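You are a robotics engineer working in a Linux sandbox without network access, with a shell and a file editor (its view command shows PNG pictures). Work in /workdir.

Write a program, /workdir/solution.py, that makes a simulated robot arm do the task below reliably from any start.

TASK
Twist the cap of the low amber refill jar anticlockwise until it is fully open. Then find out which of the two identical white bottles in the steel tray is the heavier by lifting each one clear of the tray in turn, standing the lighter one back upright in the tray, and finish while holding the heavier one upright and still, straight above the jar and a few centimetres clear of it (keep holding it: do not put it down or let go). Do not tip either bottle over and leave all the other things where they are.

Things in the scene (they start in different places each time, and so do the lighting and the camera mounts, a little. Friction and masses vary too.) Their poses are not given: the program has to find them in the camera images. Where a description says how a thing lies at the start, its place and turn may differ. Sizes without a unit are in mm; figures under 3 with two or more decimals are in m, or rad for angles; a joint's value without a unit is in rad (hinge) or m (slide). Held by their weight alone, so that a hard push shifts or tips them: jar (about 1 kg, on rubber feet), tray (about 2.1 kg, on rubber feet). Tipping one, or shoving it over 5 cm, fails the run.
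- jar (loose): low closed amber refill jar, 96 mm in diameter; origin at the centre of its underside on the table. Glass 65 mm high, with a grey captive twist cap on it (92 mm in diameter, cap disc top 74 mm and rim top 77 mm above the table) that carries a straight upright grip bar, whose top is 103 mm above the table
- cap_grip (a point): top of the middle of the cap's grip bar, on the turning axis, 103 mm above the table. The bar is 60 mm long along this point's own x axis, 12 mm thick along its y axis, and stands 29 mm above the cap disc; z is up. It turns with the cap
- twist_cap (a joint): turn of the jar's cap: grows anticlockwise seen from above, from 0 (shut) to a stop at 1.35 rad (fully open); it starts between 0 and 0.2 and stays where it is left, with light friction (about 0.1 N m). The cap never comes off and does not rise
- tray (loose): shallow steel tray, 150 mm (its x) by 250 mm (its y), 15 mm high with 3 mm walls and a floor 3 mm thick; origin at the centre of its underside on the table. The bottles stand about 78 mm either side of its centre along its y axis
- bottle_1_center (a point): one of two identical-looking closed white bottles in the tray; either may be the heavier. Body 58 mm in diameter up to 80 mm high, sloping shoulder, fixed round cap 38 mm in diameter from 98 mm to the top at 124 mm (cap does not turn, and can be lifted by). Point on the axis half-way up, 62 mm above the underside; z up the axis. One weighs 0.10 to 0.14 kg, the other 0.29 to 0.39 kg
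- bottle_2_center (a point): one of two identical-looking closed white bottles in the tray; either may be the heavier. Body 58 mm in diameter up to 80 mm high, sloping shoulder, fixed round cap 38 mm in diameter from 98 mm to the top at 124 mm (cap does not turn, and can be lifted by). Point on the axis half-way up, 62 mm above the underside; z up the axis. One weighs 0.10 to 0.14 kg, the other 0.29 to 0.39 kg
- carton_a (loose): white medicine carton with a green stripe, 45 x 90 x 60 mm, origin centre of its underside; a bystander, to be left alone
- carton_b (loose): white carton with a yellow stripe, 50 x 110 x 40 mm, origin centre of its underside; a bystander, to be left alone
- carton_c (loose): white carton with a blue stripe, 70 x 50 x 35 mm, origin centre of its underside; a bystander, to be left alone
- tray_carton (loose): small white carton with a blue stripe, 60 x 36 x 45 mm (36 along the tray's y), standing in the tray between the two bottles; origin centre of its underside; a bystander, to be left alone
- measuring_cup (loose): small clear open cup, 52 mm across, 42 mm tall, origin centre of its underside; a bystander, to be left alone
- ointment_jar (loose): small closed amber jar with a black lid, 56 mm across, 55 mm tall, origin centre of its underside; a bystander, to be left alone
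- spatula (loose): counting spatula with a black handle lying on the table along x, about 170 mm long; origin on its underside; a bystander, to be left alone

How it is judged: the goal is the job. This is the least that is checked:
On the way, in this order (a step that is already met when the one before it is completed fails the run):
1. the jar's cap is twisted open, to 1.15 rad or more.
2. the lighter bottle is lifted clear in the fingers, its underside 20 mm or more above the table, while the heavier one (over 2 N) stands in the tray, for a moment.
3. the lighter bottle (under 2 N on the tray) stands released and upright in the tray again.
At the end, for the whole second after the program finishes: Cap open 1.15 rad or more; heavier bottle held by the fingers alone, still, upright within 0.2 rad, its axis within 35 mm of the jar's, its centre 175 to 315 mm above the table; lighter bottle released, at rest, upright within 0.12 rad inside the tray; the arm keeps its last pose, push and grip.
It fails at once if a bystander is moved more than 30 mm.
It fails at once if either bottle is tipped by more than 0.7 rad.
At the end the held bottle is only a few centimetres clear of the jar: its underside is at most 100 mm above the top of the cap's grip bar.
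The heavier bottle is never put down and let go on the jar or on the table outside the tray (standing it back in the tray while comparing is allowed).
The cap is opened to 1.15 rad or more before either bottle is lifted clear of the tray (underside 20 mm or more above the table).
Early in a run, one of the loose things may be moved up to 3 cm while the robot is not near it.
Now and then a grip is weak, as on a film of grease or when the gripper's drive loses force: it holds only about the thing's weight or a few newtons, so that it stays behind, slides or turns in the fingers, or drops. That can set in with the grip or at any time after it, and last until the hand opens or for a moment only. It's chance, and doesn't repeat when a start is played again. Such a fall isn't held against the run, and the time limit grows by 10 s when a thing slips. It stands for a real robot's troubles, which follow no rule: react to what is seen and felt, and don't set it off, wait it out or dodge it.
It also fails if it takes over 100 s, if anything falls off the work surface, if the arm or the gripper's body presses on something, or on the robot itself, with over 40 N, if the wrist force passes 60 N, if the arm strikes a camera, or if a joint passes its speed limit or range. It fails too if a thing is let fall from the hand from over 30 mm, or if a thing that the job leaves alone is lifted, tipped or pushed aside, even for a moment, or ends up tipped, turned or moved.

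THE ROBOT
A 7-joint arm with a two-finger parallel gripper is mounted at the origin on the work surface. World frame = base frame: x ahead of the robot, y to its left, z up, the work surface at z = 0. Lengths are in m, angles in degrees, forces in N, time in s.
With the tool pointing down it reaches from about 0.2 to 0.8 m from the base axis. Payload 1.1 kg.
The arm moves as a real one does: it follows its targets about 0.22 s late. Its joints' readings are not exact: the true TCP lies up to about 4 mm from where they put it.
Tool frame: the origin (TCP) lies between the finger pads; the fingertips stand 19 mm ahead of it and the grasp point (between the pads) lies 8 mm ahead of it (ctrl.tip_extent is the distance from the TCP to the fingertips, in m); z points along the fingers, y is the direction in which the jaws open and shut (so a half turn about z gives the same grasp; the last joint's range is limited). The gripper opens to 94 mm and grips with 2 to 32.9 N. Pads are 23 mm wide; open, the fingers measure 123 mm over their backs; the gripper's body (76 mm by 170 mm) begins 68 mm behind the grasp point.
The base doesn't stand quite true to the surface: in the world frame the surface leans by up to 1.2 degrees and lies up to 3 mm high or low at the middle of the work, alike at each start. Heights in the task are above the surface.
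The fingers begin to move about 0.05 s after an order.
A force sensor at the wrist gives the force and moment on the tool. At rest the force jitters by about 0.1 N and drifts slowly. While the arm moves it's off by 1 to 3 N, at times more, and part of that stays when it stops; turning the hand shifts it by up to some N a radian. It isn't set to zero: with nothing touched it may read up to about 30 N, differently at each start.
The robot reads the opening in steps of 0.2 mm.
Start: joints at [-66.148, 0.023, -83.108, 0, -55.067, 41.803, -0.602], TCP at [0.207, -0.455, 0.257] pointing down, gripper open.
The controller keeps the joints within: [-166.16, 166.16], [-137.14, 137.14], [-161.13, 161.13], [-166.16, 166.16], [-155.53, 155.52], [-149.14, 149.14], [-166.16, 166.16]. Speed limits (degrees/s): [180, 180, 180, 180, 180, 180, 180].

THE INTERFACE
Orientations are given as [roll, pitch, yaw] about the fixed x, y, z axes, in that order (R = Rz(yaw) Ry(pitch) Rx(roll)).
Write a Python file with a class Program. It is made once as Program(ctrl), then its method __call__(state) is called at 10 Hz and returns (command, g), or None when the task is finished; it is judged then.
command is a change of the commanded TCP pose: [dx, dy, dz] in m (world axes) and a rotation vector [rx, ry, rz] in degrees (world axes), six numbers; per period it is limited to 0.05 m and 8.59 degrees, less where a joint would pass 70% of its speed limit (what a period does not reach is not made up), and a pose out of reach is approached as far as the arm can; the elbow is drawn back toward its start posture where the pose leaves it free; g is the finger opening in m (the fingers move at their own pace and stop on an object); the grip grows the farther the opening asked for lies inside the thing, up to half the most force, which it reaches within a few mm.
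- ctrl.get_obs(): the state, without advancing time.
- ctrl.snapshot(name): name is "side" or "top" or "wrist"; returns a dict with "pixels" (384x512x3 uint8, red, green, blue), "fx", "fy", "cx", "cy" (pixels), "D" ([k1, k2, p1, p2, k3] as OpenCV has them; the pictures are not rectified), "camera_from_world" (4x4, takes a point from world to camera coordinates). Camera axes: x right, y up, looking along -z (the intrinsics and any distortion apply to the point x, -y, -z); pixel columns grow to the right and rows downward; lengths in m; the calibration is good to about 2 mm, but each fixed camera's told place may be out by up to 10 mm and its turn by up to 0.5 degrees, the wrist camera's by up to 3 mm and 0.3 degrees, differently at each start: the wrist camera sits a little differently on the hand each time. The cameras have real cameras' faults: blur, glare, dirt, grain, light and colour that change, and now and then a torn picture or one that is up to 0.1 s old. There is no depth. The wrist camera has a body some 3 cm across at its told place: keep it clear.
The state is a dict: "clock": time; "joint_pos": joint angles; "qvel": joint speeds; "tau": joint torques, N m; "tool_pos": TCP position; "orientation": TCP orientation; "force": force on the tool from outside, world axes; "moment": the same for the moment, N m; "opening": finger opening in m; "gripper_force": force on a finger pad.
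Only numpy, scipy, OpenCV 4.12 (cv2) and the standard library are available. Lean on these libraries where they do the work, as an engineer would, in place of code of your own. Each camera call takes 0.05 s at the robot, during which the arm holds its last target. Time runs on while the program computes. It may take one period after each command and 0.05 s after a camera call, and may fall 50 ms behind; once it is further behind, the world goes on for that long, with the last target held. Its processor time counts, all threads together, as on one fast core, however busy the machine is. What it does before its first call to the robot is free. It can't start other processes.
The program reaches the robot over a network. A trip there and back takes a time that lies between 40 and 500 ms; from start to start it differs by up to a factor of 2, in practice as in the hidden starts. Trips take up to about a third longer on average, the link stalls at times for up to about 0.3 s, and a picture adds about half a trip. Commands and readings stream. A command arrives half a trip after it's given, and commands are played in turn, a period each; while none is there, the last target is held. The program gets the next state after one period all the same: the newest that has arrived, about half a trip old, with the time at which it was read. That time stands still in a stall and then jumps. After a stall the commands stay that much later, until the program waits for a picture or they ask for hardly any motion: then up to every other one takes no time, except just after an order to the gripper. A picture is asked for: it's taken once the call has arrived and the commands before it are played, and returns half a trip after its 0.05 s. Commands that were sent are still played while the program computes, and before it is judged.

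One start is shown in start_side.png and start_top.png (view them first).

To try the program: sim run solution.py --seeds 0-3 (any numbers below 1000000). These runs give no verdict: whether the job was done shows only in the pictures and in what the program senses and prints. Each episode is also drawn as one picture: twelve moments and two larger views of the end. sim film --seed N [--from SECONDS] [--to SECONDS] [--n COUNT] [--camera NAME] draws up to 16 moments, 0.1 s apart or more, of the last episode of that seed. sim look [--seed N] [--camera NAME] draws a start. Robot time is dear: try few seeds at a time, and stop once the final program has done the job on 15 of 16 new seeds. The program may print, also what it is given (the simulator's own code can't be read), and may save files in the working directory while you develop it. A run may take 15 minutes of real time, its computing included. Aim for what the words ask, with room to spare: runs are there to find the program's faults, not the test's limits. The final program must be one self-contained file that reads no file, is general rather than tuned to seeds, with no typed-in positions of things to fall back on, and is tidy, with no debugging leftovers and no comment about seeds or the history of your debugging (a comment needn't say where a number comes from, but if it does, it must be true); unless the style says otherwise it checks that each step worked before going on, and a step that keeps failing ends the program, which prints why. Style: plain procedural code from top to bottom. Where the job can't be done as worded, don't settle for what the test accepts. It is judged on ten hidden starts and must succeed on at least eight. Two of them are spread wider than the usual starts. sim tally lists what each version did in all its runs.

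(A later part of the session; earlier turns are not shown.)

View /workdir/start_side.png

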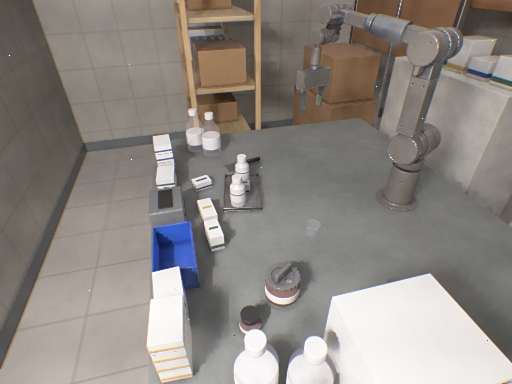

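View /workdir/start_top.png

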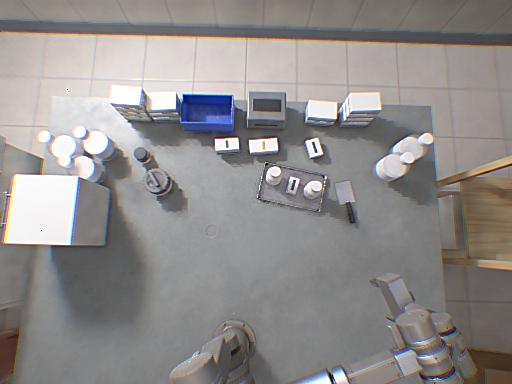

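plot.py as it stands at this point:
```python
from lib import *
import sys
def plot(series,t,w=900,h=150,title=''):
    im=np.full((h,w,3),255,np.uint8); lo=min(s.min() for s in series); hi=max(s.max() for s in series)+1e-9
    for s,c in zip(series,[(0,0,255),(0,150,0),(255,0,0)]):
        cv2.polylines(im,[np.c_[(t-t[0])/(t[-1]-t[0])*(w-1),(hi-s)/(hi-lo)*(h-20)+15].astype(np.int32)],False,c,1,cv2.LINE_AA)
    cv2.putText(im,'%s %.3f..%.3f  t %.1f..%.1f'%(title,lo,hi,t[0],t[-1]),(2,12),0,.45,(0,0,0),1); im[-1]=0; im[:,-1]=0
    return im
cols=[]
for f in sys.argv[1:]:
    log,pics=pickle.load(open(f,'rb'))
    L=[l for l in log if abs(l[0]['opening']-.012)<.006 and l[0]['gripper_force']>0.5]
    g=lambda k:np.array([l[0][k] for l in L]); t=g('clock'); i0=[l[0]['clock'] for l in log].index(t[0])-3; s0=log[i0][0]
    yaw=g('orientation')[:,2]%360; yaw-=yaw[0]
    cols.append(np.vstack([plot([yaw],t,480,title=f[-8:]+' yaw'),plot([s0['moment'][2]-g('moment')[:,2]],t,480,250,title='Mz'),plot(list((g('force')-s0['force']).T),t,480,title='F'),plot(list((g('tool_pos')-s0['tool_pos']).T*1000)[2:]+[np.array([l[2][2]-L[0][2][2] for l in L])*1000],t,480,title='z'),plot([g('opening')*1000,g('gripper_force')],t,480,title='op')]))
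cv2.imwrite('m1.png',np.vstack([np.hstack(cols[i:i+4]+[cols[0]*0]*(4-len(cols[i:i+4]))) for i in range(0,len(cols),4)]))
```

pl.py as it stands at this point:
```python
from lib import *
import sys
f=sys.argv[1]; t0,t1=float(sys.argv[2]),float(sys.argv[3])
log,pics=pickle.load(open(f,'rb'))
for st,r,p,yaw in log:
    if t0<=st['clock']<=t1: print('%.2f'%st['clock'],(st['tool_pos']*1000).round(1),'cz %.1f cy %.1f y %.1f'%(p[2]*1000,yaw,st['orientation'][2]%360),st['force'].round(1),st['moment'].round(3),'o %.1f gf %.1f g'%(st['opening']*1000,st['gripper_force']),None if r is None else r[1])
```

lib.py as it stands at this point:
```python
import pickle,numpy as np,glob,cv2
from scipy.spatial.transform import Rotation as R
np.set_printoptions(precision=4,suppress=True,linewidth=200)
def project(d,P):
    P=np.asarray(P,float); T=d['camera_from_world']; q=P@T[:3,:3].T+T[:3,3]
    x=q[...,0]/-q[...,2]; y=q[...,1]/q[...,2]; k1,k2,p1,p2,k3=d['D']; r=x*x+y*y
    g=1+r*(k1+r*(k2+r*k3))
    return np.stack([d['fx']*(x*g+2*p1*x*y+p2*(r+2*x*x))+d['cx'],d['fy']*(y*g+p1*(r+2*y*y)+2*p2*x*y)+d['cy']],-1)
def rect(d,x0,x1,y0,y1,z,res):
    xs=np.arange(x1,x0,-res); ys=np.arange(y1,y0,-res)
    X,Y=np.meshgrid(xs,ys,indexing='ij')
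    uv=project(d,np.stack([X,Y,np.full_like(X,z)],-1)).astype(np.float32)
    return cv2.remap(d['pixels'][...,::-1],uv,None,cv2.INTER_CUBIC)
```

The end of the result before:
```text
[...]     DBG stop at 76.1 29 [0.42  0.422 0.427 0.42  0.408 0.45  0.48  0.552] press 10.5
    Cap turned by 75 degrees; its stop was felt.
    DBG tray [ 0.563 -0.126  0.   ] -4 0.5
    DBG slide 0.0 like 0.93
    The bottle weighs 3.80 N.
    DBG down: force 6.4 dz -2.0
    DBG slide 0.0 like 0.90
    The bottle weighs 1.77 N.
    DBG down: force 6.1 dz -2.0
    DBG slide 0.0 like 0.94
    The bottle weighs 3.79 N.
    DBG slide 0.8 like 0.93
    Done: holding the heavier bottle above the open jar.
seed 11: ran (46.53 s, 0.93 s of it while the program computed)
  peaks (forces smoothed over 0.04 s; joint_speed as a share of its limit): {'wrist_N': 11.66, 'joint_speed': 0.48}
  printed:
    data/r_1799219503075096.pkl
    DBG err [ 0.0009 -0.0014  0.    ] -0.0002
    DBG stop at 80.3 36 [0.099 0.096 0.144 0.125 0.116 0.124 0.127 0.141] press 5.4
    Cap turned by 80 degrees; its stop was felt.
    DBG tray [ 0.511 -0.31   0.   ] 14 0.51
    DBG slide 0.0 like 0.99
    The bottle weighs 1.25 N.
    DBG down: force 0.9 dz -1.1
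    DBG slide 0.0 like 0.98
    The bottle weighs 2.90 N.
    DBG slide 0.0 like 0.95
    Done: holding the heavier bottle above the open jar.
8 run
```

```bash
cd /workdir; python3 plot.py $(grep -o "data/r_.*pkl" o.txt); grep -A8 -E "seed 5: " o.txt; python3 pl.py data/r_1799219494648603.pkl 8 17 | cut -c1-130
```

View /workdir/m1.png

```text
seed 5: ran (67.72 s, 1.17 s of it while the program computed)
  peaks (forces smoothed over 0.04 s; joint_speed as a share of its limit): {'wrist_N': 12.29, 'joint_speed': 0.47}
  printed:
    data/r_1799219410644815.pkl
    DBG jar [0.5018 0.287  0.0069] -25.0 0.58 0.66
    DBG jar [0.4901 0.2873 0.0103] -24.0 0.17 0.45
    DBG jar [0.4788 0.2942 0.0084] -24.0 0.6 0.7
    DBG err [ 0.0151 -0.0079  0.    ] -0.0015
    DBG jar [0.4758 0.2987 0.0083] -24.0 0.62 0.69
8.01 [616.3  76.8 183.3] cz 149.3 cy 171.6 y 178.2 [1.6 5.6 4.5] [-0.01  -0.064  0.096] o 45.4 gf 0.0 g 0.045
8.10 [627.   77.  175.8] cz 143.6 cy 170.4 y 177.0 [1.7 7.3 5.5] [-0.009 -0.058  0.114] o 45.0 gf 0.0 g 0.045
8.21 [640.7  75.5 166.1] cz 141.5 cy 170.0 y 175.2 [0.6 6.6 5.1] [-0.016 -0.083  0.117] o 45.0 gf 0.0 g 0.045
8.31 [653.2  74.  157.4] cz 137.8 cy 170.0 y 173.6 [1.8 6.3 6.1] [-0.013 -0.088  0.117] o 45.0 gf 0.0 g 0.045
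8.41 [663.7  72.6 149.9] cz 129.1 cy 170.0 y 172.2 [1.1 6.7 4.8] [-0.023 -0.114  0.125] o 45.0 gf 0.0 g 0.045
8.51 [671.1  70.7 144.9] cz 118.8 cy 170.0 y 171.2 [2.8 5.8 4.4] [-0.019 -0.105  0.131] o 45.0 gf 0.0 g 0.045
8.61 [675.4  68.5 141.4] cz 110.1 cy 170.0 y 170.6 [1.7 6.5 5.7] [-0.028 -0.116  0.135] o 45.0 gf 0.0 g 0.045
8.71 [677.2  66.9 136.9] cz 106.5 cy 170.0 y 170.3 [1.5 6.7 4.6] [-0.031 -0.072  0.135] o 45.0 gf 0.0 g 0.045
8.80 [681.   66.3 132.7] cz 106.5 cy 170.0 y 170.1 [2.  6.  4.4] [-0.027 -0.117  0.133] o 45.0 gf 0.0 g 0.045
8.90 [681.3  65.8 123.9] cz 106.5 cy 170.0 y 170.1 [1.  6.8 4.3] [-0.03  -0.092  0.131] o 45.0 gf 0.0 g 0.045
9.01 [679.6  65.4 114.4] cz 106.5 cy 170.0 y 170.0 [1.6 7.  4.8] [-0.029 -0.079  0.135] o 45.0 gf 0.0 g 0.045
9.11 [679.1  65.2 110.1] cz 106.5 cy 170.0 y 170.0 [2.1 6.5 4.6] [-0.031 -0.087  0.137] o 45.0 gf 0.0 g 0.045
9.21 [679.2  65.2 108.8] cz 106.5 cy 170.0 y 170.0 [1.9 6.4 4.6] [-0.027 -0.088  0.136] o 45.0 gf 0.0 g 0.045
9.31 [679.2  65.2 108.3] cz 106.5 cy 170.0 y 170.0 [1.9 6.4 4.5] [-0.029 -0.084  0.126] o 45.0 gf 0.0 g 0.045
9.40 [679.2  65.2 108. ] cz 106.5 cy 170.0 y 170.0 [2.  6.3 4.6] [-0.03  -0.077  0.13 ] o 45.0 gf 0.0 g 0.045
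9.50 [679.1  65.2 107.7] cz 106.5 cy 170.0 y 170.0 [2.  6.3 4.7] [-0.024 -0.08   0.129] o 45.0 gf 0.0 g 0.045
9.61 [679.1  65.2 107.5] cz 106.5 cy 170.0 y 170.0 [2.  6.6 4.5] [-0.032 -0.079  0.125] o 45.0 gf 0.0 g 0.045
9.71 [679.1  65.2 107.4] cz 106.5 cy 170.0 y 170.0 [1.9 6.5 4.5] [-0.028 -0.081  0.133] o 45.0 gf 0.0 g 0.002
9.81 [679.1  65.2 107.4] cz 106.5 cy 170.0 y 170.0 [2.  6.5 4.6] [-0.034 -0.083  0.14 ] o 45.0 gf 0.0 g 0.002
9.90 [679.1  65.2 107.4] cz 106.5 cy 170.0 y 170.0 [2.  6.5 4.6] [-0.029 -0.085  0.137] o 39.4 gf 0.0 g 0.002
10.01 [679.2  65.2 107.3] cz 106.5 cy 170.0 y 170.0 [1.9 6.5 4.7] [-0.032 -0.083  0.134] o 19.7 gf 0.0 g 0.002
10.10 [679.2  65.2 107.3] cz 106.2 cy 170.0 y 170.0 [1.5 5.3 5. ] [-0.16  -0.027  0.113] o 11.9 gf 16.4 g 0.002
10.21 [679.2  65.2 107.3] cz 106.0 cy 170.0 y 170.0 [1.6 5.1 5.2] [-0.156 -0.027  0.111] o 11.9 gf 16.4 g 0.002
10.30 [679.2  65.2 107.3] cz 105.7 cy 170.0 y 170.0 [1.6 5.1 5.4] [-0.163 -0.023  0.11 ] o 11.9 gf 16.4 g 0.002
10.40 [679.2  65.2 107.3] cz 105.5 cy 170.0 y 170.0 [1.6 5.2 5.3] [-0.157 -0.026  0.109] o 11.9 gf 16.4 g 0.002
10.51 [679.2  65.2 107.3] cz 105.2 cy 170.0 y 170.0 [0.9 5.1 5.6] [-0.17   0.109  0.119] o 11.9 gf 16.4 g 0.002
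10.61 [679.2  65.2 107.3] cz 105.0 cy 170.0 y 170.0 [0.3 5.1 6.1] [-0.166  0.242  0.122] o 11.9 gf 16.4 g 0.002
10.71 [679.3  65.2 107.3] cz 104.8 cy 170.0 y 170.0 [-0.4  5.   6.5] [-0.162  0.386  0.119] o 11.9 gf 16.4 g 0.002
10.80 [679.2  65.2 107.3] cz 104.7 cy 170.7 y 170.0 [-0.9  4.7 11.4] [-0.222  0.466  0.122] o 11.9 gf 16.4 g 0.002
10.91 [679.3  65.2 107.3] cz 104.7 cy 172.8 y 170.0 [-1.1  4.8 11.6] [-0.217  0.535  0.117] o 11.9 gf 16.4 g 0.002
11.00 [679.3  65.2 107.3] cz 104.6 cy 175.9 y 170.0 [-1.5  5.  11.7] [-0.215  0.585  0.126] o 11.9 gf 16.4 g 0.002
11.11 [679.3  65.2 107.3] cz 104.6 cy 180.0 y 170.3 [-1.7  4.8 12.1] [-0.223  0.614  0.055] o 12.1 gf 16.4 g 0.002
11.21 [679.3  65.2 107.3] cz 104.5 cy 184.7 y 171.5 [-1.7  4.9 11.8] [-0.224  0.655  0.041] o 12.1 gf 16.4 g 0.002
11.31 [679.3  65.2 107.3] cz 104.5 cy 190.0 y 173.6 [-1.7  4.2 12.2] [-0.215  0.675  0.025] o 12.1 gf 16.4 g 0.002
11.41 [679.3  65.2 107.3] cz 104.4 cy 195.6 y 176.7 [-1.6  4.6 12.8] [-0.229  0.623  0.001] o 12.1 gf 16.4 g 0.002
11.50 [679.3  65.2 107.3] cz 104.4 cy 201.3 y 180.3 [-1.4  4.1 12.8] [-0.24   0.642 -0.005] o 12.1 gf 16.4 g 0.002
11.61 [679.3  65.2 107.3] cz 104.4 cy 206.9 y 185.2 [-0.6  3.8 13.4] [-0.246  0.658 -0.038] o 12.1 gf 16.4 g 0.002
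11.71 [679.3  65.1 107.3] cz 104.4 cy 212.1 y 190.3 [-1.7  3.7 13. ] [-0.263  0.68  -0.07 ] o 12.1 gf 16.4 g 0.002
11.81 [679.3  65.1 107.3] cz 104.4 cy 216.9 y 195.7 [-1.1  3.6 13.1] [-0.276  0.699 -0.091] o 12.1 gf 16.4 g 0.002
11.91 [679.3  65.1 107.3] cz 104.4 cy 221.0 y 201.2 [-1.1  3.4 13.3] [-0.285  0.711 -0.123] o 12.1 gf 16.4 g 0.002
12.01 [679.5  65.2 107.3] cz 104.3 cy 224.1 y 206.6 [ 0.7  3.5 12.1] [-0.258  0.574 -0.143] o 12.1 gf 16.4 g 0.002
12.10 [679.7  65.2 107.3] cz 104.3 cy 226.2 y 211.3 [ 1.   3.4 12.3] [-0.235  0.541 -0.172] o 12.1 gf 16.4 g 0.002
12.21 [679.7  65.2 107.3] cz 104.3 cy 226.9 y 216.3 [ 1.5  2.7 12.5] [-0.233  0.541 -0.195] o 12.1 gf 16.4 g 0.002
12.31 [679.7  65.2 107.3] cz 104.2 cy 226.9 y 220.1 [ 0.9  3.  12.3] [-0.225  0.539 -0.213] o 12.1 gf 16.4 g 0.002
12.40 [679.7  65.2 107.3] cz 104.2 cy 227.5 y 222.9 [ 1.1  3.3 12.9] [-0.222  0.542 -0.22 ] o 12.1 gf 16.4 g 0.002
12.51 [679.7  65.2 107.3] cz 104.2 cy 228.1 y 225.0 [ 0.7  3.  12.8] [-0.232  0.591 -0.226] o 12.1 gf 16.4 g 0.002
12.61 [679.7  65.2 107.3] cz 104.2 cy 228.7 y 226.0 [ 0.8  3.6 12.7] [-0.232  0.647 -0.224] o 12.1 gf 16.4 g 0.002
12.70 [679.7  65.2 107.3] cz 104.1 cy 229.3 y 226.7 [ 1.1  3.3 12.8] [-0.228  0.645 -0.227] o 12.1 gf 16.4 g 0.002
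12.81 [679.7  65.2 107.3] cz 104.1 cy 229.9 y 227.3 [ 1.3  3.4 12.9] [-0.227  0.651 -0.236] o 12.1 gf 16.5 g 0.002
12.90 [679.7  65.2 107.3] cz 104.1 cy 230.5 y 227.9 [ 1.2  3.6 12.9] [-0.234  0.648 -0.245] o 12.1 gf 16.5 g 0.002
12.96 [679.7  65.2 107.3] cz 104.1 cy 231.1 y 228.2 [ 1.3  3.5 13.1] [-0.23   0.643 -0.239] o 12.1 gf 16.5 g 0.002
13.11 [679.7  65.2 107.3] cz 104.0 cy 231.7 y 229.1 [ 1.1  3.5 12.8] [-0.225  0.645 -0.242] o 12.1 gf 16.5 g 0.002
13.21 [679.7  65.2 107.3] cz 104.0 cy 232.3 y 229.7 [ 1.   3.6 12.9] [-0.226  0.65  -0.249] o 12.1 gf 16.5 g 0.002
13.30 [679.7  65.2 107.3] cz 104.0 cy 232.9 y 230.1 [ 1.2  3.4 13. ] [-0.229  0.64  -0.244] o 12.1 gf 16.5 g 0.002
13.40 [679.7  65.2 107.3] cz 104.0 cy 233.5 y 230.7 [ 1.1  3.6 12.8] [-0.234  0.645 -0.245] o 12.1 gf 16.5 g 0.002
13.51 [679.8  65.2 107.3] cz 104.0 cy 234.1 y 231.3 [ 0.6  3.5 13.3] [-0.234  0.751 -0.258] o 12.1 gf 16.5 g 0.002
13.60 [679.8  65.2 107.3] cz 104.0 cy 234.7 y 231.8 [ 0.8  3.2 13.3] [-0.234  0.743 -0.255] o 12.1 gf 16.5 g 0.002
13.71 [679.8  65.2 107.3] cz 104.0 cy 235.3 y 232.5 [ 0.7  3.4 13.2] [-0.233  0.749 -0.255] o 12.1 gf 16.5 g 0.002
13.80 [679.8  65.2 107.3] cz 103.9 cy 235.9 y 233.0 [ 0.8  3.2 13. ] [-0.24   0.745 -0.262] o 12.1 gf 16.5 g 0.002
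13.90 [679.8  65.2 107.3] cz 103.9 cy 236.5 y 233.6 [ 0.9  3.5 13.1] [-0.235  0.749 -0.274] o 12.1 gf 16.5 g 0.002
14.00 [679.8  65.2 107.3] cz 103.9 cy 237.1 y 234.2 [ 0.9  3.6 13. ] [-0.228  0.746 -0.27 ] o 12.1 gf 16.5 g 0.002
14.10 [679.8  65.2 107.3] cz 103.9 cy 237.7 y 234.8 [ 0.9  3.4 13. ] [-0.23   0.743 -0.266] o 12.1 gf 16.5 g 0.002
14.21 [679.8  65.2 107.3] cz 103.9 cy 238.3 y 235.4 [ 0.9  3.4 12.9] [-0.233  0.744 -0.266] o 12.1 gf 16.5 g 0.002
14.30 [679.8  65.2 107.3] cz 103.9 cy 238.9 y 236.0 [ 0.9  3.8 13.2] [-0.235  0.742 -0.266] o 12.1 gf 16.5 g 0.002
14.41 [679.8  65.2 107.3] cz 103.8 cy 239.5 y 236.6 [ 0.4  3.7 13.1] [-0.229  0.741 -0.268] o 12.1 gf 16.5 g 0.002
14.50 [679.8  65.2 107.3] cz 103.8 cy 240.1 y 237.2 [ 1.   3.4 12.9] [-0.225  0.741 -0.274] o 12.1 gf 16.5 g 0.002
14.60 [679.8  65.2 107.3] cz 103.8 cy 240.7 y 237.8 [ 1.3  3.4 12.8] [-0.227  0.728 -0.273] o 12.1 gf 16.5 g 0.002
14.71 [679.8  65.2 107.3] cz 103.8 cy 241.3 y 238.4 [ 0.6  3.6 13.2] [-0.237  0.837 -0.282] o 12.1 gf 16.5 g 0.002
14.81 [679.8  65.2 107.3] cz 103.8 cy 241.9 y 239.0 [ 0.4  3.7 12.9] [-0.245  0.84  -0.283] o 12.1 gf 16.5 g 0.002
14.90 [679.8  65.2 107.3] cz 103.8 cy 242.5 y 239.6 [ 0.9  3.6 13.1] [-0.234  0.836 -0.286] o 12.1 gf 16.5 g 0.002
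15.00 [679.8  65.2 107.3] cz 103.7 cy 243.1 y 240.2 [ 0.8  3.5 13.1] [-0.248  0.838 -0.288] o 12.1 gf 16.5 g 0.002
15.11 [679.8  65.2 107.3] cz 103.7 cy 243.7 y 240.8 [ 1.   3.5 13.3] [-0.238  0.836 -0.294] o 12.1 gf 16.5 g 0.002
15.20 [679.8  65.2 107.3] cz 103.7 cy 244.3 y 241.4 [ 0.7  3.7 13.4] [-0.236  0.84  -0.287] o 12.1 gf 16.5 g 0.002
15.30 [679.9  65.2 107.3] cz 103.7 cy 244.9 y 242.0 [ 1.2  3.7 12.5] [-0.205  0.721 -0.275] o 12.1 gf 16.5 g 0.002
15.41 [680.2  65.2 107.3] cz 103.7 cy 245.5 y 242.6 [ 2.2  4.1 12.3] [-0.144  0.589 -0.317] o 12.1 gf 16.5 g 0.002
15.51 [680.4  65.3 107.2] cz 103.7 cy 246.1 y 243.2 [ 2.8  4.3 13.5] [-0.095  0.498 -0.347] o 12.1 gf 16.5 g 0.002
15.60 [680.5  65.3 107.2] cz 103.7 cy 246.1 y 243.7 [ 3.1  4.3 15. ] [-0.045  0.376 -0.418] o 12.1 gf 16.5 g 0.045
15.70 [680.6  65.3 107.2] cz 103.7 cy 246.1 y 244.3 [ 2.9  4.8 15.1] [ 0.06   0.385 -0.428] o 12.1 gf 16.5 g 0.045
15.80 [680.7  65.3 107.2] cz 103.7 cy 246.1 y 245.0 [4.3 4.1 9.9] [-0.244  0.177 -0.262] o 12.3 gf 2.5 g 0.045
15.90 [679.8  65.3 104.7] cz 103.7 cy 246.1 y 245.5 [3.9 6.2 4.5] [ 0.022  0.146 -0.219] o 26.1 gf 0.0 g 0.045
16.00 [679.3  65.3 103.5] cz 107.0 cy 246.1 y 245.8 [4.1 6.  4.8] [ 0.025  0.154 -0.223] o 41.8 gf 0.0 g 0.045
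16.11 [679.3  65.2 103.5] cz 115.3 cy 246.1 y 246.0 [4.2 5.9 4.6] [ 0.015  0.155 -0.225] o 44.6 gf 0.0 g 0.045
16.20 [679.3  65.2 103.5] cz 126.2 cy 246.1 y 246.0 [4.1 6.  4.7] [ 0.012  0.152 -0.22 ] o 45.0 gf 0.0 g 0.045
16.31 [678.9  65.2 103.4] cz 137.0 cy 246.1 y 246.1 [3.9 6.3 4.4] [ 0.014  0.147 -0.217] o 45.0 gf 0.0 g 0.045
16.41 [676.8  65.  103.2] cz 145.3 cy 246.1 y 246.1 [4.  6.4 4.6] [ 0.007  0.132 -0.224] o 45.0 gf 0.0 g 0.045
16.50 [674.4  64.8 104.6] cz 148.7 cy 246.1 y 246.1 [4.1 6.  3.6] [ 0.007  0.163 -0.218] o 45.0 gf 0.0 g 0.045
16.61 [675.7  64.9 115.7] cz 150.5 cy 246.1 y 246.1 [3.6 7.  4.9] [ 0.007  0.139 -0.218] o 45.0 gf 0.0 g 0.094
16.71 [677.9  65.1 129.3] cz 155.3 cy 246.1 y 246.1 [3.9 6.5 5.4] [ 0.009  0.137 -0.219] o 45.0 gf 0.0 g 0.094
16.80 [678.9  65.2 139.2] cz 162.2 cy 246.1 y 246.1 [4.6 7.2 5. ] [ 0.009  0.142 -0.227] o 45.2 gf 0.0 g 0.094
16.91 [678.7  65.1 145.9] cz 170.0 cy 246.1 y 246.1 [4.3 6.5 4.9] [ 0.044  0.141 -0.226] o 60.7 gf 0.0 g 0.094
17.00 [677.6  62.9 149.8] cz 177.9 cy 246.1 y 246.1 [4.2 6.4 3.6] [ 0.026  0.15  -0.224] o 78.8 gf 0.0 g 0.094
```

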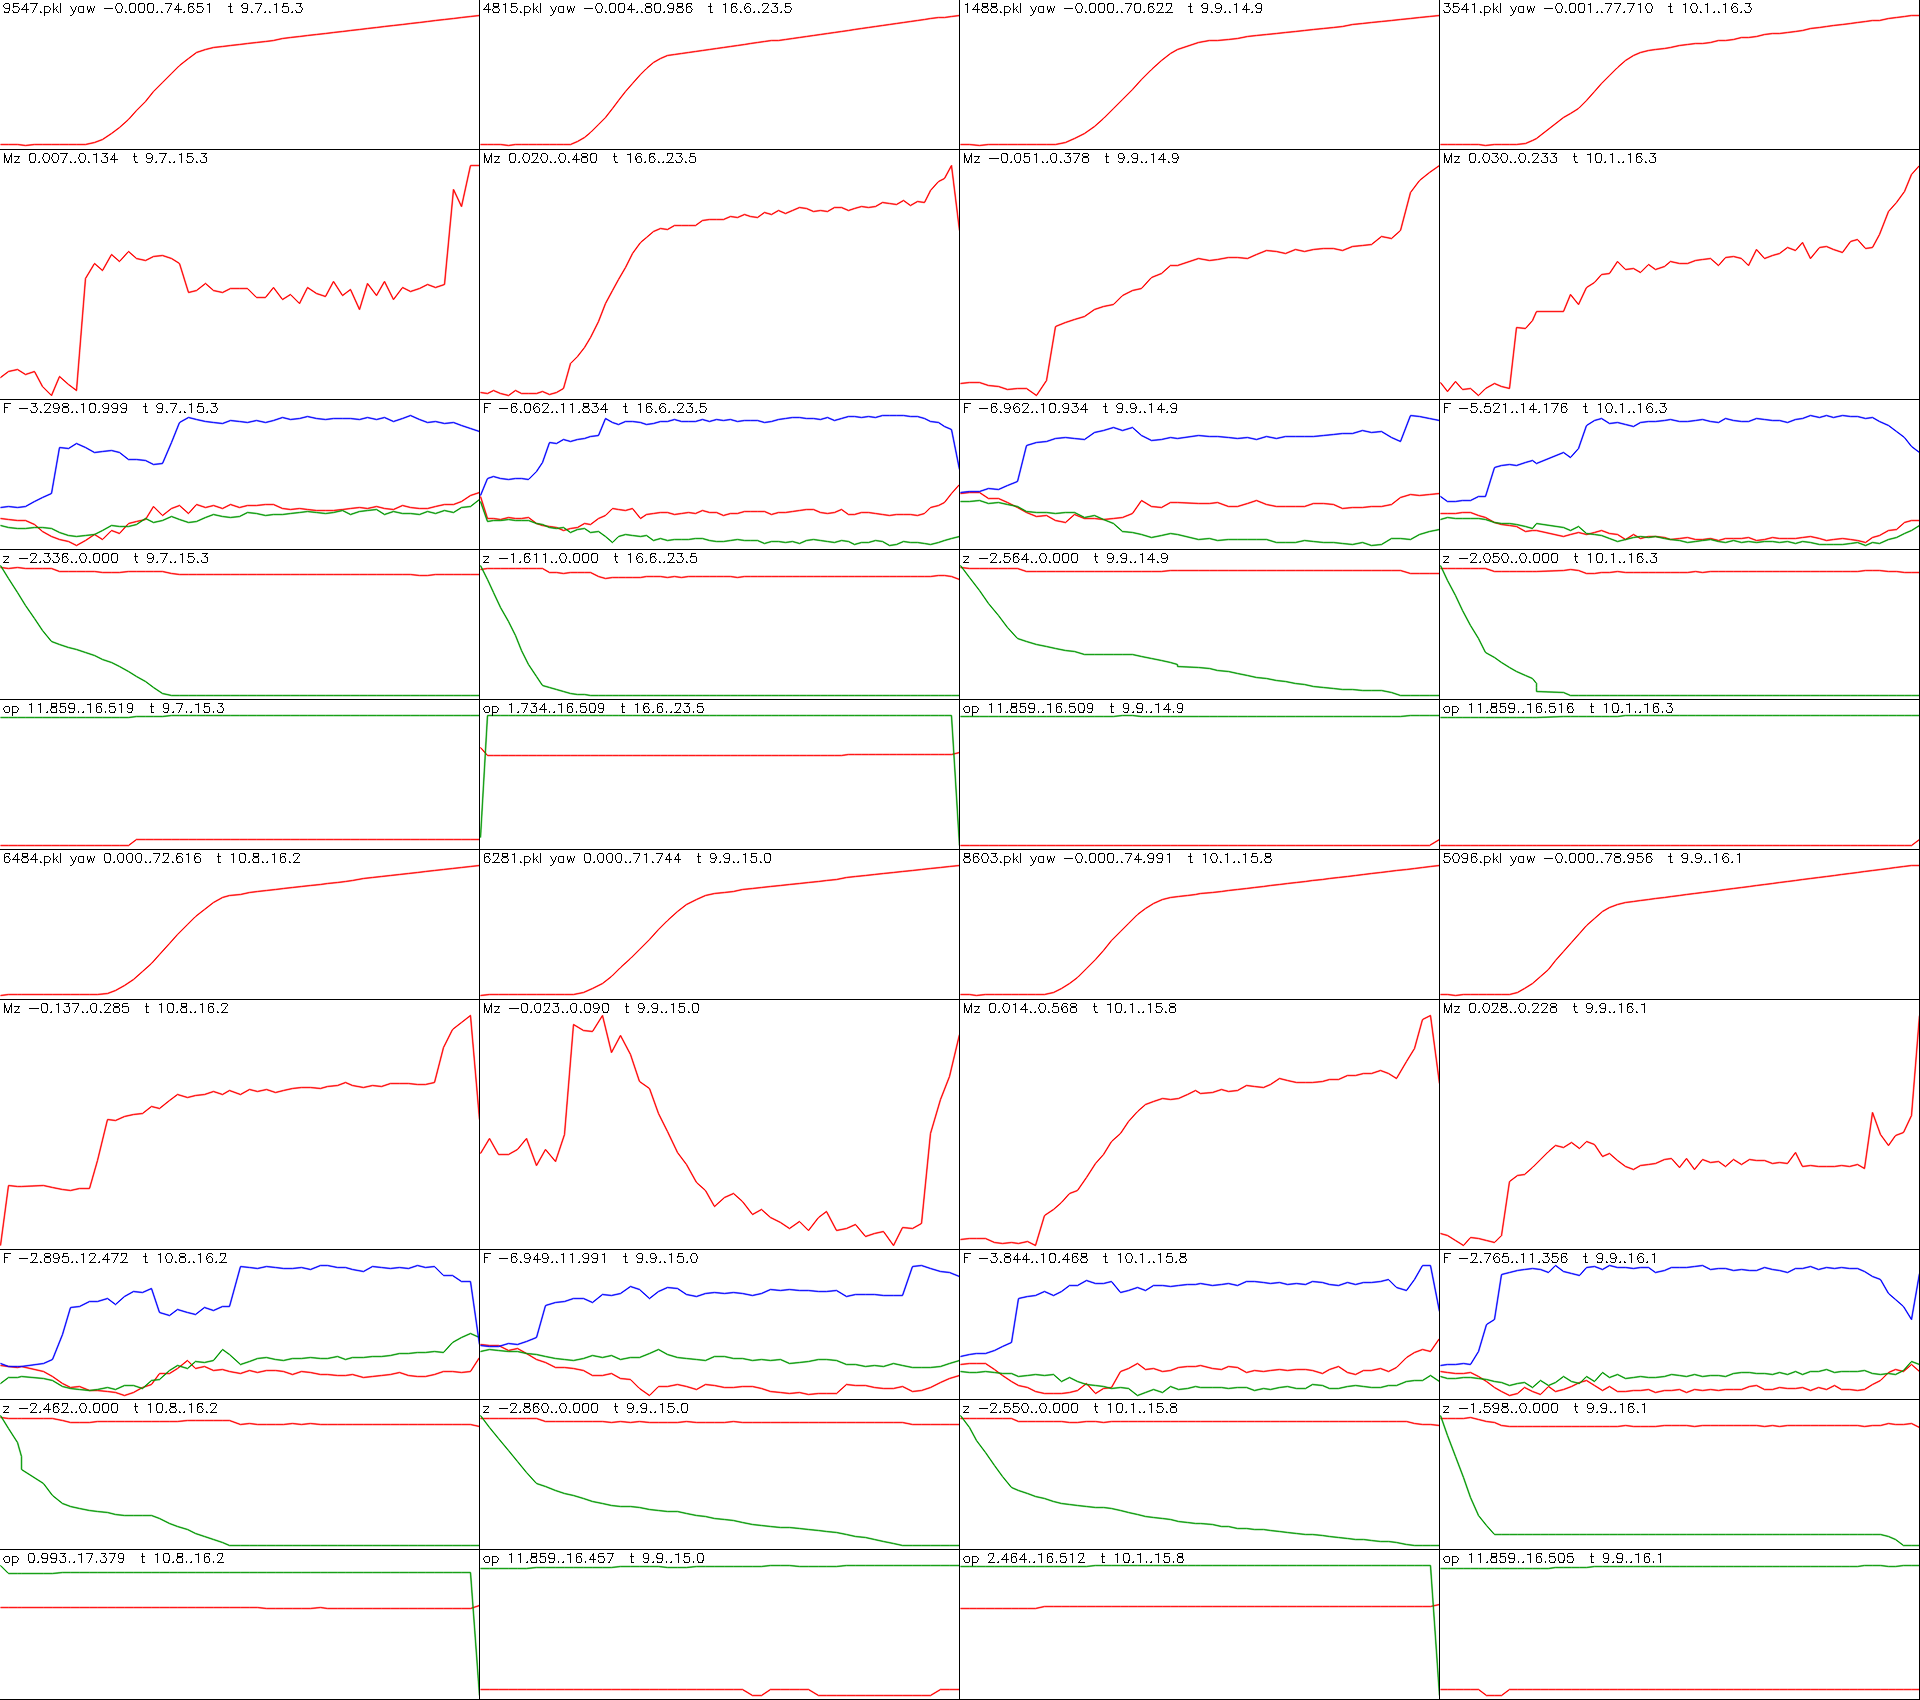

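```bash
cd /workdir; sim film --seed 5 --from 4 --to 7.75 --n 16 --camera side; python3 - <<'E'
from lib import *
import re
for f in re.findall(r'data/r_.*pkl',open('o.txt').read()):
    log,pics=pickle.load(open(f,'rb'))
    W=[st for n,d,st in pics[4:] if st['clock']<17 ]
    i=[k for k,l in enumerate(log) if l[0]['gripper_force']>5][0]
    W=[w for w in W if w['clock']<log[i][0]['clock']]
    a=[w for w in W if abs(w['orientation'][2]%360-270)<2][-1]; b=W[-1]
    j=[k for k,l in enumerate(log) if k>i and l[0]['opening']>0.04][0]
    c,d=log[i-4][0],log[j+1][0]; dy=(d['orientation'][2]-c['orientation'][2])%360
    print(f[-8:],'looks dM/deg %.4f dF %.3f'%((a['moment'][2]-b['moment'][2])/90,(a['force'][2]-b['force'][2])/90),' twist %.4f %.3f'%((d['moment'][2]-c['moment'][2])/dy,(d['force'][2]-c['force'][2])/dy),[round(w['clock'],1) for w in W])
E
python3 pl.py data/r_1799219410633541.pkl 47.5 53 | cut -c1-125
```

```text
picture: /workdir/pics/part_0_5.png
9547.pkl looks dM/deg -0.0002 dF -0.001  twist 0.0002 0.029 [4.5, 7.1]
4815.pkl looks dM/deg -0.0020 dF -0.001  twist -0.0040 -0.003 [4.8, 7.7, 8.3, 11.1, 14.0]
1488.pkl looks dM/deg -0.0018 dF -0.002  twist -0.0022 0.004 [4.8, 7.3]
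3541.pkl looks dM/deg -0.0011 dF -0.003  twist -0.0010 -0.001 [4.7, 7.5]
6484.pkl looks dM/deg -0.0009 dF 0.001  twist -0.0011 -0.000 [5.2, 8.2]
6281.pkl looks dM/deg 0.0015 dF 0.004  twist 0.0014 0.002 [4.6, 7.3]
8603.pkl looks dM/deg -0.0041 dF -0.004  twist -0.0047 0.001 [4.7, 7.5]
5096.pkl looks dM/deg 0.0003 dF 0.001  twist -0.0001 -0.001 [4.4, 7.3]
47.56 [ 549.4 -145.7  203.3] cz 204.3 cy 180.0 y 180.0 [-0.1 -3.8 -0.8] [-0.083  0.022  0.03 ] o 94.1 gf 0.0 g 0.094
47.66 [ 546.  -126.6  204.1] cz 204.4 cy 180.0 y 180.0 [ 0.8 -3.1  0.5] [-0.082  0.026  0.026] o 94.1 gf 0.0 g 0.094
47.76 [ 542.7 -108.9  204.7] cz 204.4 cy 180.0 y 180.0 [-0.2 -3.2 -0.1] [-0.072  0.023  0.032] o 94.1 gf 0.0 g 0.094
47.87 [539.8 -92.7 205.1] cz 204.4 cy 180.0 y 180.1 [-1.5 -3.5  0.2] [-0.066  0.029  0.031] o 94.1 gf 0.0 g 0.094
47.96 [538.  -82.9 205.2] cz 204.4 cy 180.0 y 180.1 [-1.1 -3.7  0.7] [-0.062  0.038  0.028] o 94.1 gf 0.0 g 0.094
48.06 [536.9 -76.9 205.3] cz 204.4 cy 180.0 y 180.1 [-0.6 -3.4  0. ] [-0.068  0.024  0.027] o 94.1 gf 0.0 g 0.094
48.16 [536.3 -74.4 205.2] cz 204.4 cy 180.0 y 180.1 [-0.8 -3.3  0.3] [-0.079  0.024  0.031] o 94.1 gf 0.0 g 0.094
48.26 [536.1 -73.6 205.1] cz 202.8 cy 180.0 y 180.0 [-0.8 -3.5  0.2] [-0.092  0.03   0.029] o 94.1 gf 0.0 g 0.094
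48.59 [535.9 -73.1 205.2] cz 198.3 cy 180.0 y 180.0 [-0.6 -3.6  0.2] [-0.088  0.021  0.034] o 94.1 gf 0.0 g 0.094
48.69 [535.9 -73.  205.2] cz 192.1 cy 180.0 y 180.0 [-0.6 -3.4  0.2] [-0.09   0.025  0.03 ] o 94.1 gf 0.0 g 0.094
48.79 [535.9 -73.  205.2] cz 185.0 cy 180.0 y 180.0 [-0.6 -3.6  0.3] [-0.085  0.029  0.026] o 94.1 gf 0.0 g 0.094
48.88 [536.5 -73.  203.5] cz 177.8 cy 180.0 y 180.0 [-1.7 -3.9  0.7] [-0.081  0.092  0.031] o 94.1 gf 0.0 g 0.094
48.99 [545.3 -74.3 199.2] cz 171.6 cy 180.0 y 180.0 [-0.8 -4.4  0.8] [-0.088  0.04   0.031] o 94.1 gf 0.0 g 0.094
49.08 [555.7 -75.8 194.1] cz 167.1 cy 180.0 y 180.0 [-1.  -3.6  0.1] [-0.095  0.023  0.023] o 94.1 gf 0.0 g 0.094
49.18 [567.6 -77.6 187.3] cz 165.5 cy 180.0 y 180.0 [-0.8 -3.3 -0.1] [-0.095  0.025  0.033] o 94.1 gf 0.0 g 0.094
49.27 [578.7 -79.2 180.9] cz 161.6 cy 180.0 y 180.0 [-1.2 -2.6  0.1] [-0.088  0.019  0.029] o 94.1 gf 0.0 g 0.094
49.38 [590.6 -80.9 174.1] cz 152.4 cy 180.0 y 180.0 [-0.2 -3.7  0.6] [-0.089  0.004  0.027] o 94.1 gf 0.0 g 0.094
49.49 [599.4 -82.2 169.2] cz 141.5 cy 180.0 y 180.0 [-0.9 -4.   0.7] [-0.093  0.005  0.031] o 94.1 gf 0.0 g 0.094
49.59 [604.4 -82.9 166.4] cz 132.3 cy 180.0 y 180.0 [-1.  -3.4  0.7] [-0.092  0.008  0.026] o 94.1 gf 0.0 g 0.094
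49.69 [606.2 -82.9 162.6] cz 128.5 cy 180.0 y 180.0 [-1.1 -3.   0.1] [-0.08   0.06   0.031] o 94.1 gf 0.0 g 0.094
49.79 [610.4 -83.3 158.5] cz 128.5 cy 180.0 y 180.0 [-0.1 -3.9  0.8] [-0.097  0.002  0.03 ] o 94.1 gf 0.0 g 0.094
49.89 [610.9 -83.4 149.4] cz 128.5 cy 180.0 y 180.0 [-0.5 -3.3  0.1] [-0.097  0.019  0.032] o 94.1 gf 0.0 g 0.094
49.99 [609.3 -83.1 139.3] cz 128.5 cy 180.0 y 180.0 [ 0.1 -3.1  0. ] [-0.095  0.029  0.029] o 94.1 gf 0.0 g 0.094
50.08 [608.5 -83.  133.6] cz 128.5 cy 180.0 y 180.0 [-1.2 -3.9 -0.3] [-0.083  0.027  0.03 ] o 94.1 gf 0.0 g 0.094
50.18 [608.5 -83.  131.2] cz 128.5 cy 180.0 y 180.0 [-0.7 -3.8  0.6] [-0.092  0.02   0.026] o 94.1 gf 0.0 g 0.094
50.28 [608.6 -83.  130.4] cz 128.5 cy 180.0 y 180.0 [-0.6 -3.2  0.7] [-0.087  0.025  0.029] o 94.1 gf 0.0 g 0.094
50.38 [608.6 -83.  130.1] cz 128.5 cy 180.0 y 180.0 [-0.5 -3.3  0.5] [-0.087  0.024  0.034] o 94.1 gf 0.0 g 0.094
50.48 [608.5 -83.  129.8] cz 128.5 cy 180.0 y 180.0 [-0.7 -3.4  0.6] [-0.086  0.016  0.031] o 94.1 gf 0.0 g 0.094
50.58 [608.5 -83.  129.6] cz 128.5 cy 180.0 y 180.0 [-0.6 -3.4  0.5] [-0.094  0.022  0.027] o 94.1 gf 0.0 g 0.094
50.69 [608.4 -83.  129.4] cz 128.5 cy 180.0 y 180.0 [-0.6 -3.3  0.5] [-0.09   0.026  0.033] o 94.1 gf 0.0 g 0.027999999999999
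50.79 [608.5 -83.  129.4] cz 128.5 cy 180.0 y 180.0 [-0.8 -3.4  0.4] [-0.079  0.025  0.029] o 94.1 gf 0.0 g 0.027999999999999
50.89 [608.5 -83.  129.4] cz 128.5 cy 180.0 y 180.0 [-0.7 -3.4  0.5] [-0.09   0.026  0.025] o 91.7 gf 0.0 g 0.027999999999999
50.98 [608.5 -83.  129.3] cz 128.5 cy 180.0 y 180.0 [-0.7 -3.4  0.3] [-0.093  0.02   0.022] o 76.8 gf 0.0 g 0.027999999999999
51.08 [608.5 -83.  129.3] cz 128.5 cy 180.0 y 180.0 [-0.6 -3.3  0.4] [-0.087  0.027  0.027] o 56.9 gf 0.0 g 0.027999999999999
51.18 [608.5 -83.  129.3] cz 129.3 cy 180.0 y 180.0 [-0.6 -4.  -0.2] [-0.067  0.032  0.027] o 37.6 gf 16.6 g 0.02799999999999
51.52 [608.5 -83.  129.3] cz 131.6 cy 180.0 y 180.0 [-0.5 -4.   0.4] [-0.157  0.024  0.027] o 38.0 gf 1.6 g 0.027999999999999
51.61 [608.5 -83.  129.3] cz 134.9 cy 180.0 y 180.0 [-0.6 -3.9  0.5] [-0.147  0.03   0.03 ] o 38.0 gf 1.6 g 0.027999999999999
51.72 [608.5 -83.  129.3] cz 139.0 cy 180.0 y 180.0 [-0.7 -3.8  0.5] [-0.147  0.023  0.027] o 38.0 gf 1.6 g 0.027999999999999
51.82 [608.5 -83.  129.3] cz 143.5 cy 180.0 y 180.0 [-0.7 -3.9  0.4] [-0.149  0.025  0.024] o 38.0 gf 1.6 g 0.027999999999999
51.91 [608.4 -83.  129.3] cz 147.9 cy 180.0 y 180.0 [ 0.1 -4.1  0.7] [-0.163 -0.037  0.025] o 38.0 gf 1.6 g 0.027999999999999
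52.00 [606.2 -82.7 129.2] cz 152.0 cy 180.0 y 180.0 [-0.7 -4.2  0.7] [-0.173  0.013  0.031] o 38.0 gf 1.6 g 0.027999999999999
52.10 [605.8 -82.6 131.6] cz 155.3 cy 180.0 y 180.0 [-0.9 -4.1 -0.1] [-0.189  0.02   0.031] o 38.0 gf 1.6 g 0.027999999999999
52.20 [606.6 -82.8 136.9] cz 157.6 cy 180.0 y 180.0 [-1.  -3.6 -0.9] [-0.192  0.022  0.036] o 38.0 gf 1.6 g 0.027999999999999
52.31 [607.7 -82.9 144.1] cz 158.5 cy 180.0 y 180.0 [-0.9 -4.2  0.5] [-0.207  0.019  0.03 ] o 37.8 gf 1.6 g 0.027999999999999
52.42 [608.2 -83.  150.1] cz 158.5 cy 180.0 y 180.0 [-1.  -4.5  0.2] [-0.113  0.026  0.029] o 34.4 gf 0.0 g 0.027999999999999
52.51 [608.3 -83.  153.9] cz 158.5 cy 180.0 y 180.0 [-1.1 -4.3  0.4] [-0.092  0.021  0.033] o 28.9 gf 0.0 g 0.027999999999999
52.61 [608.4 -83.  156.7] cz 158.5 cy 180.0 y 180.0 [-0.9 -3.2  0.3] [-0.089  0.022  0.034] o 28.1 gf 0.0 g 0.027999999999999
52.71 [608.4 -83.  158.2] cz 158.5 cy 180.0 y 180.0 [-0.8 -3.2 -0. ] [-0.09   0.017  0.02 ] o 27.9 gf 0.0 g 0.027999999999999
52.81 [608.3 -83.  158.7] cz 158.5 cy 180.0 y 180.0 [-0.9 -3.5  0.1] [-0.081  0.023  0.028] o 27.9 gf 0.0 g 0.027999999999999
52.92 [608.2 -83.  159. ] cz 158.5 cy 180.0 y 180.0 [-0.5 -3.3 -0.1] [-0.086  0.025  0.028] o 27.9 gf 0.0 g 0.027999999999999
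```

View /workdir/pics/part_0_5.png

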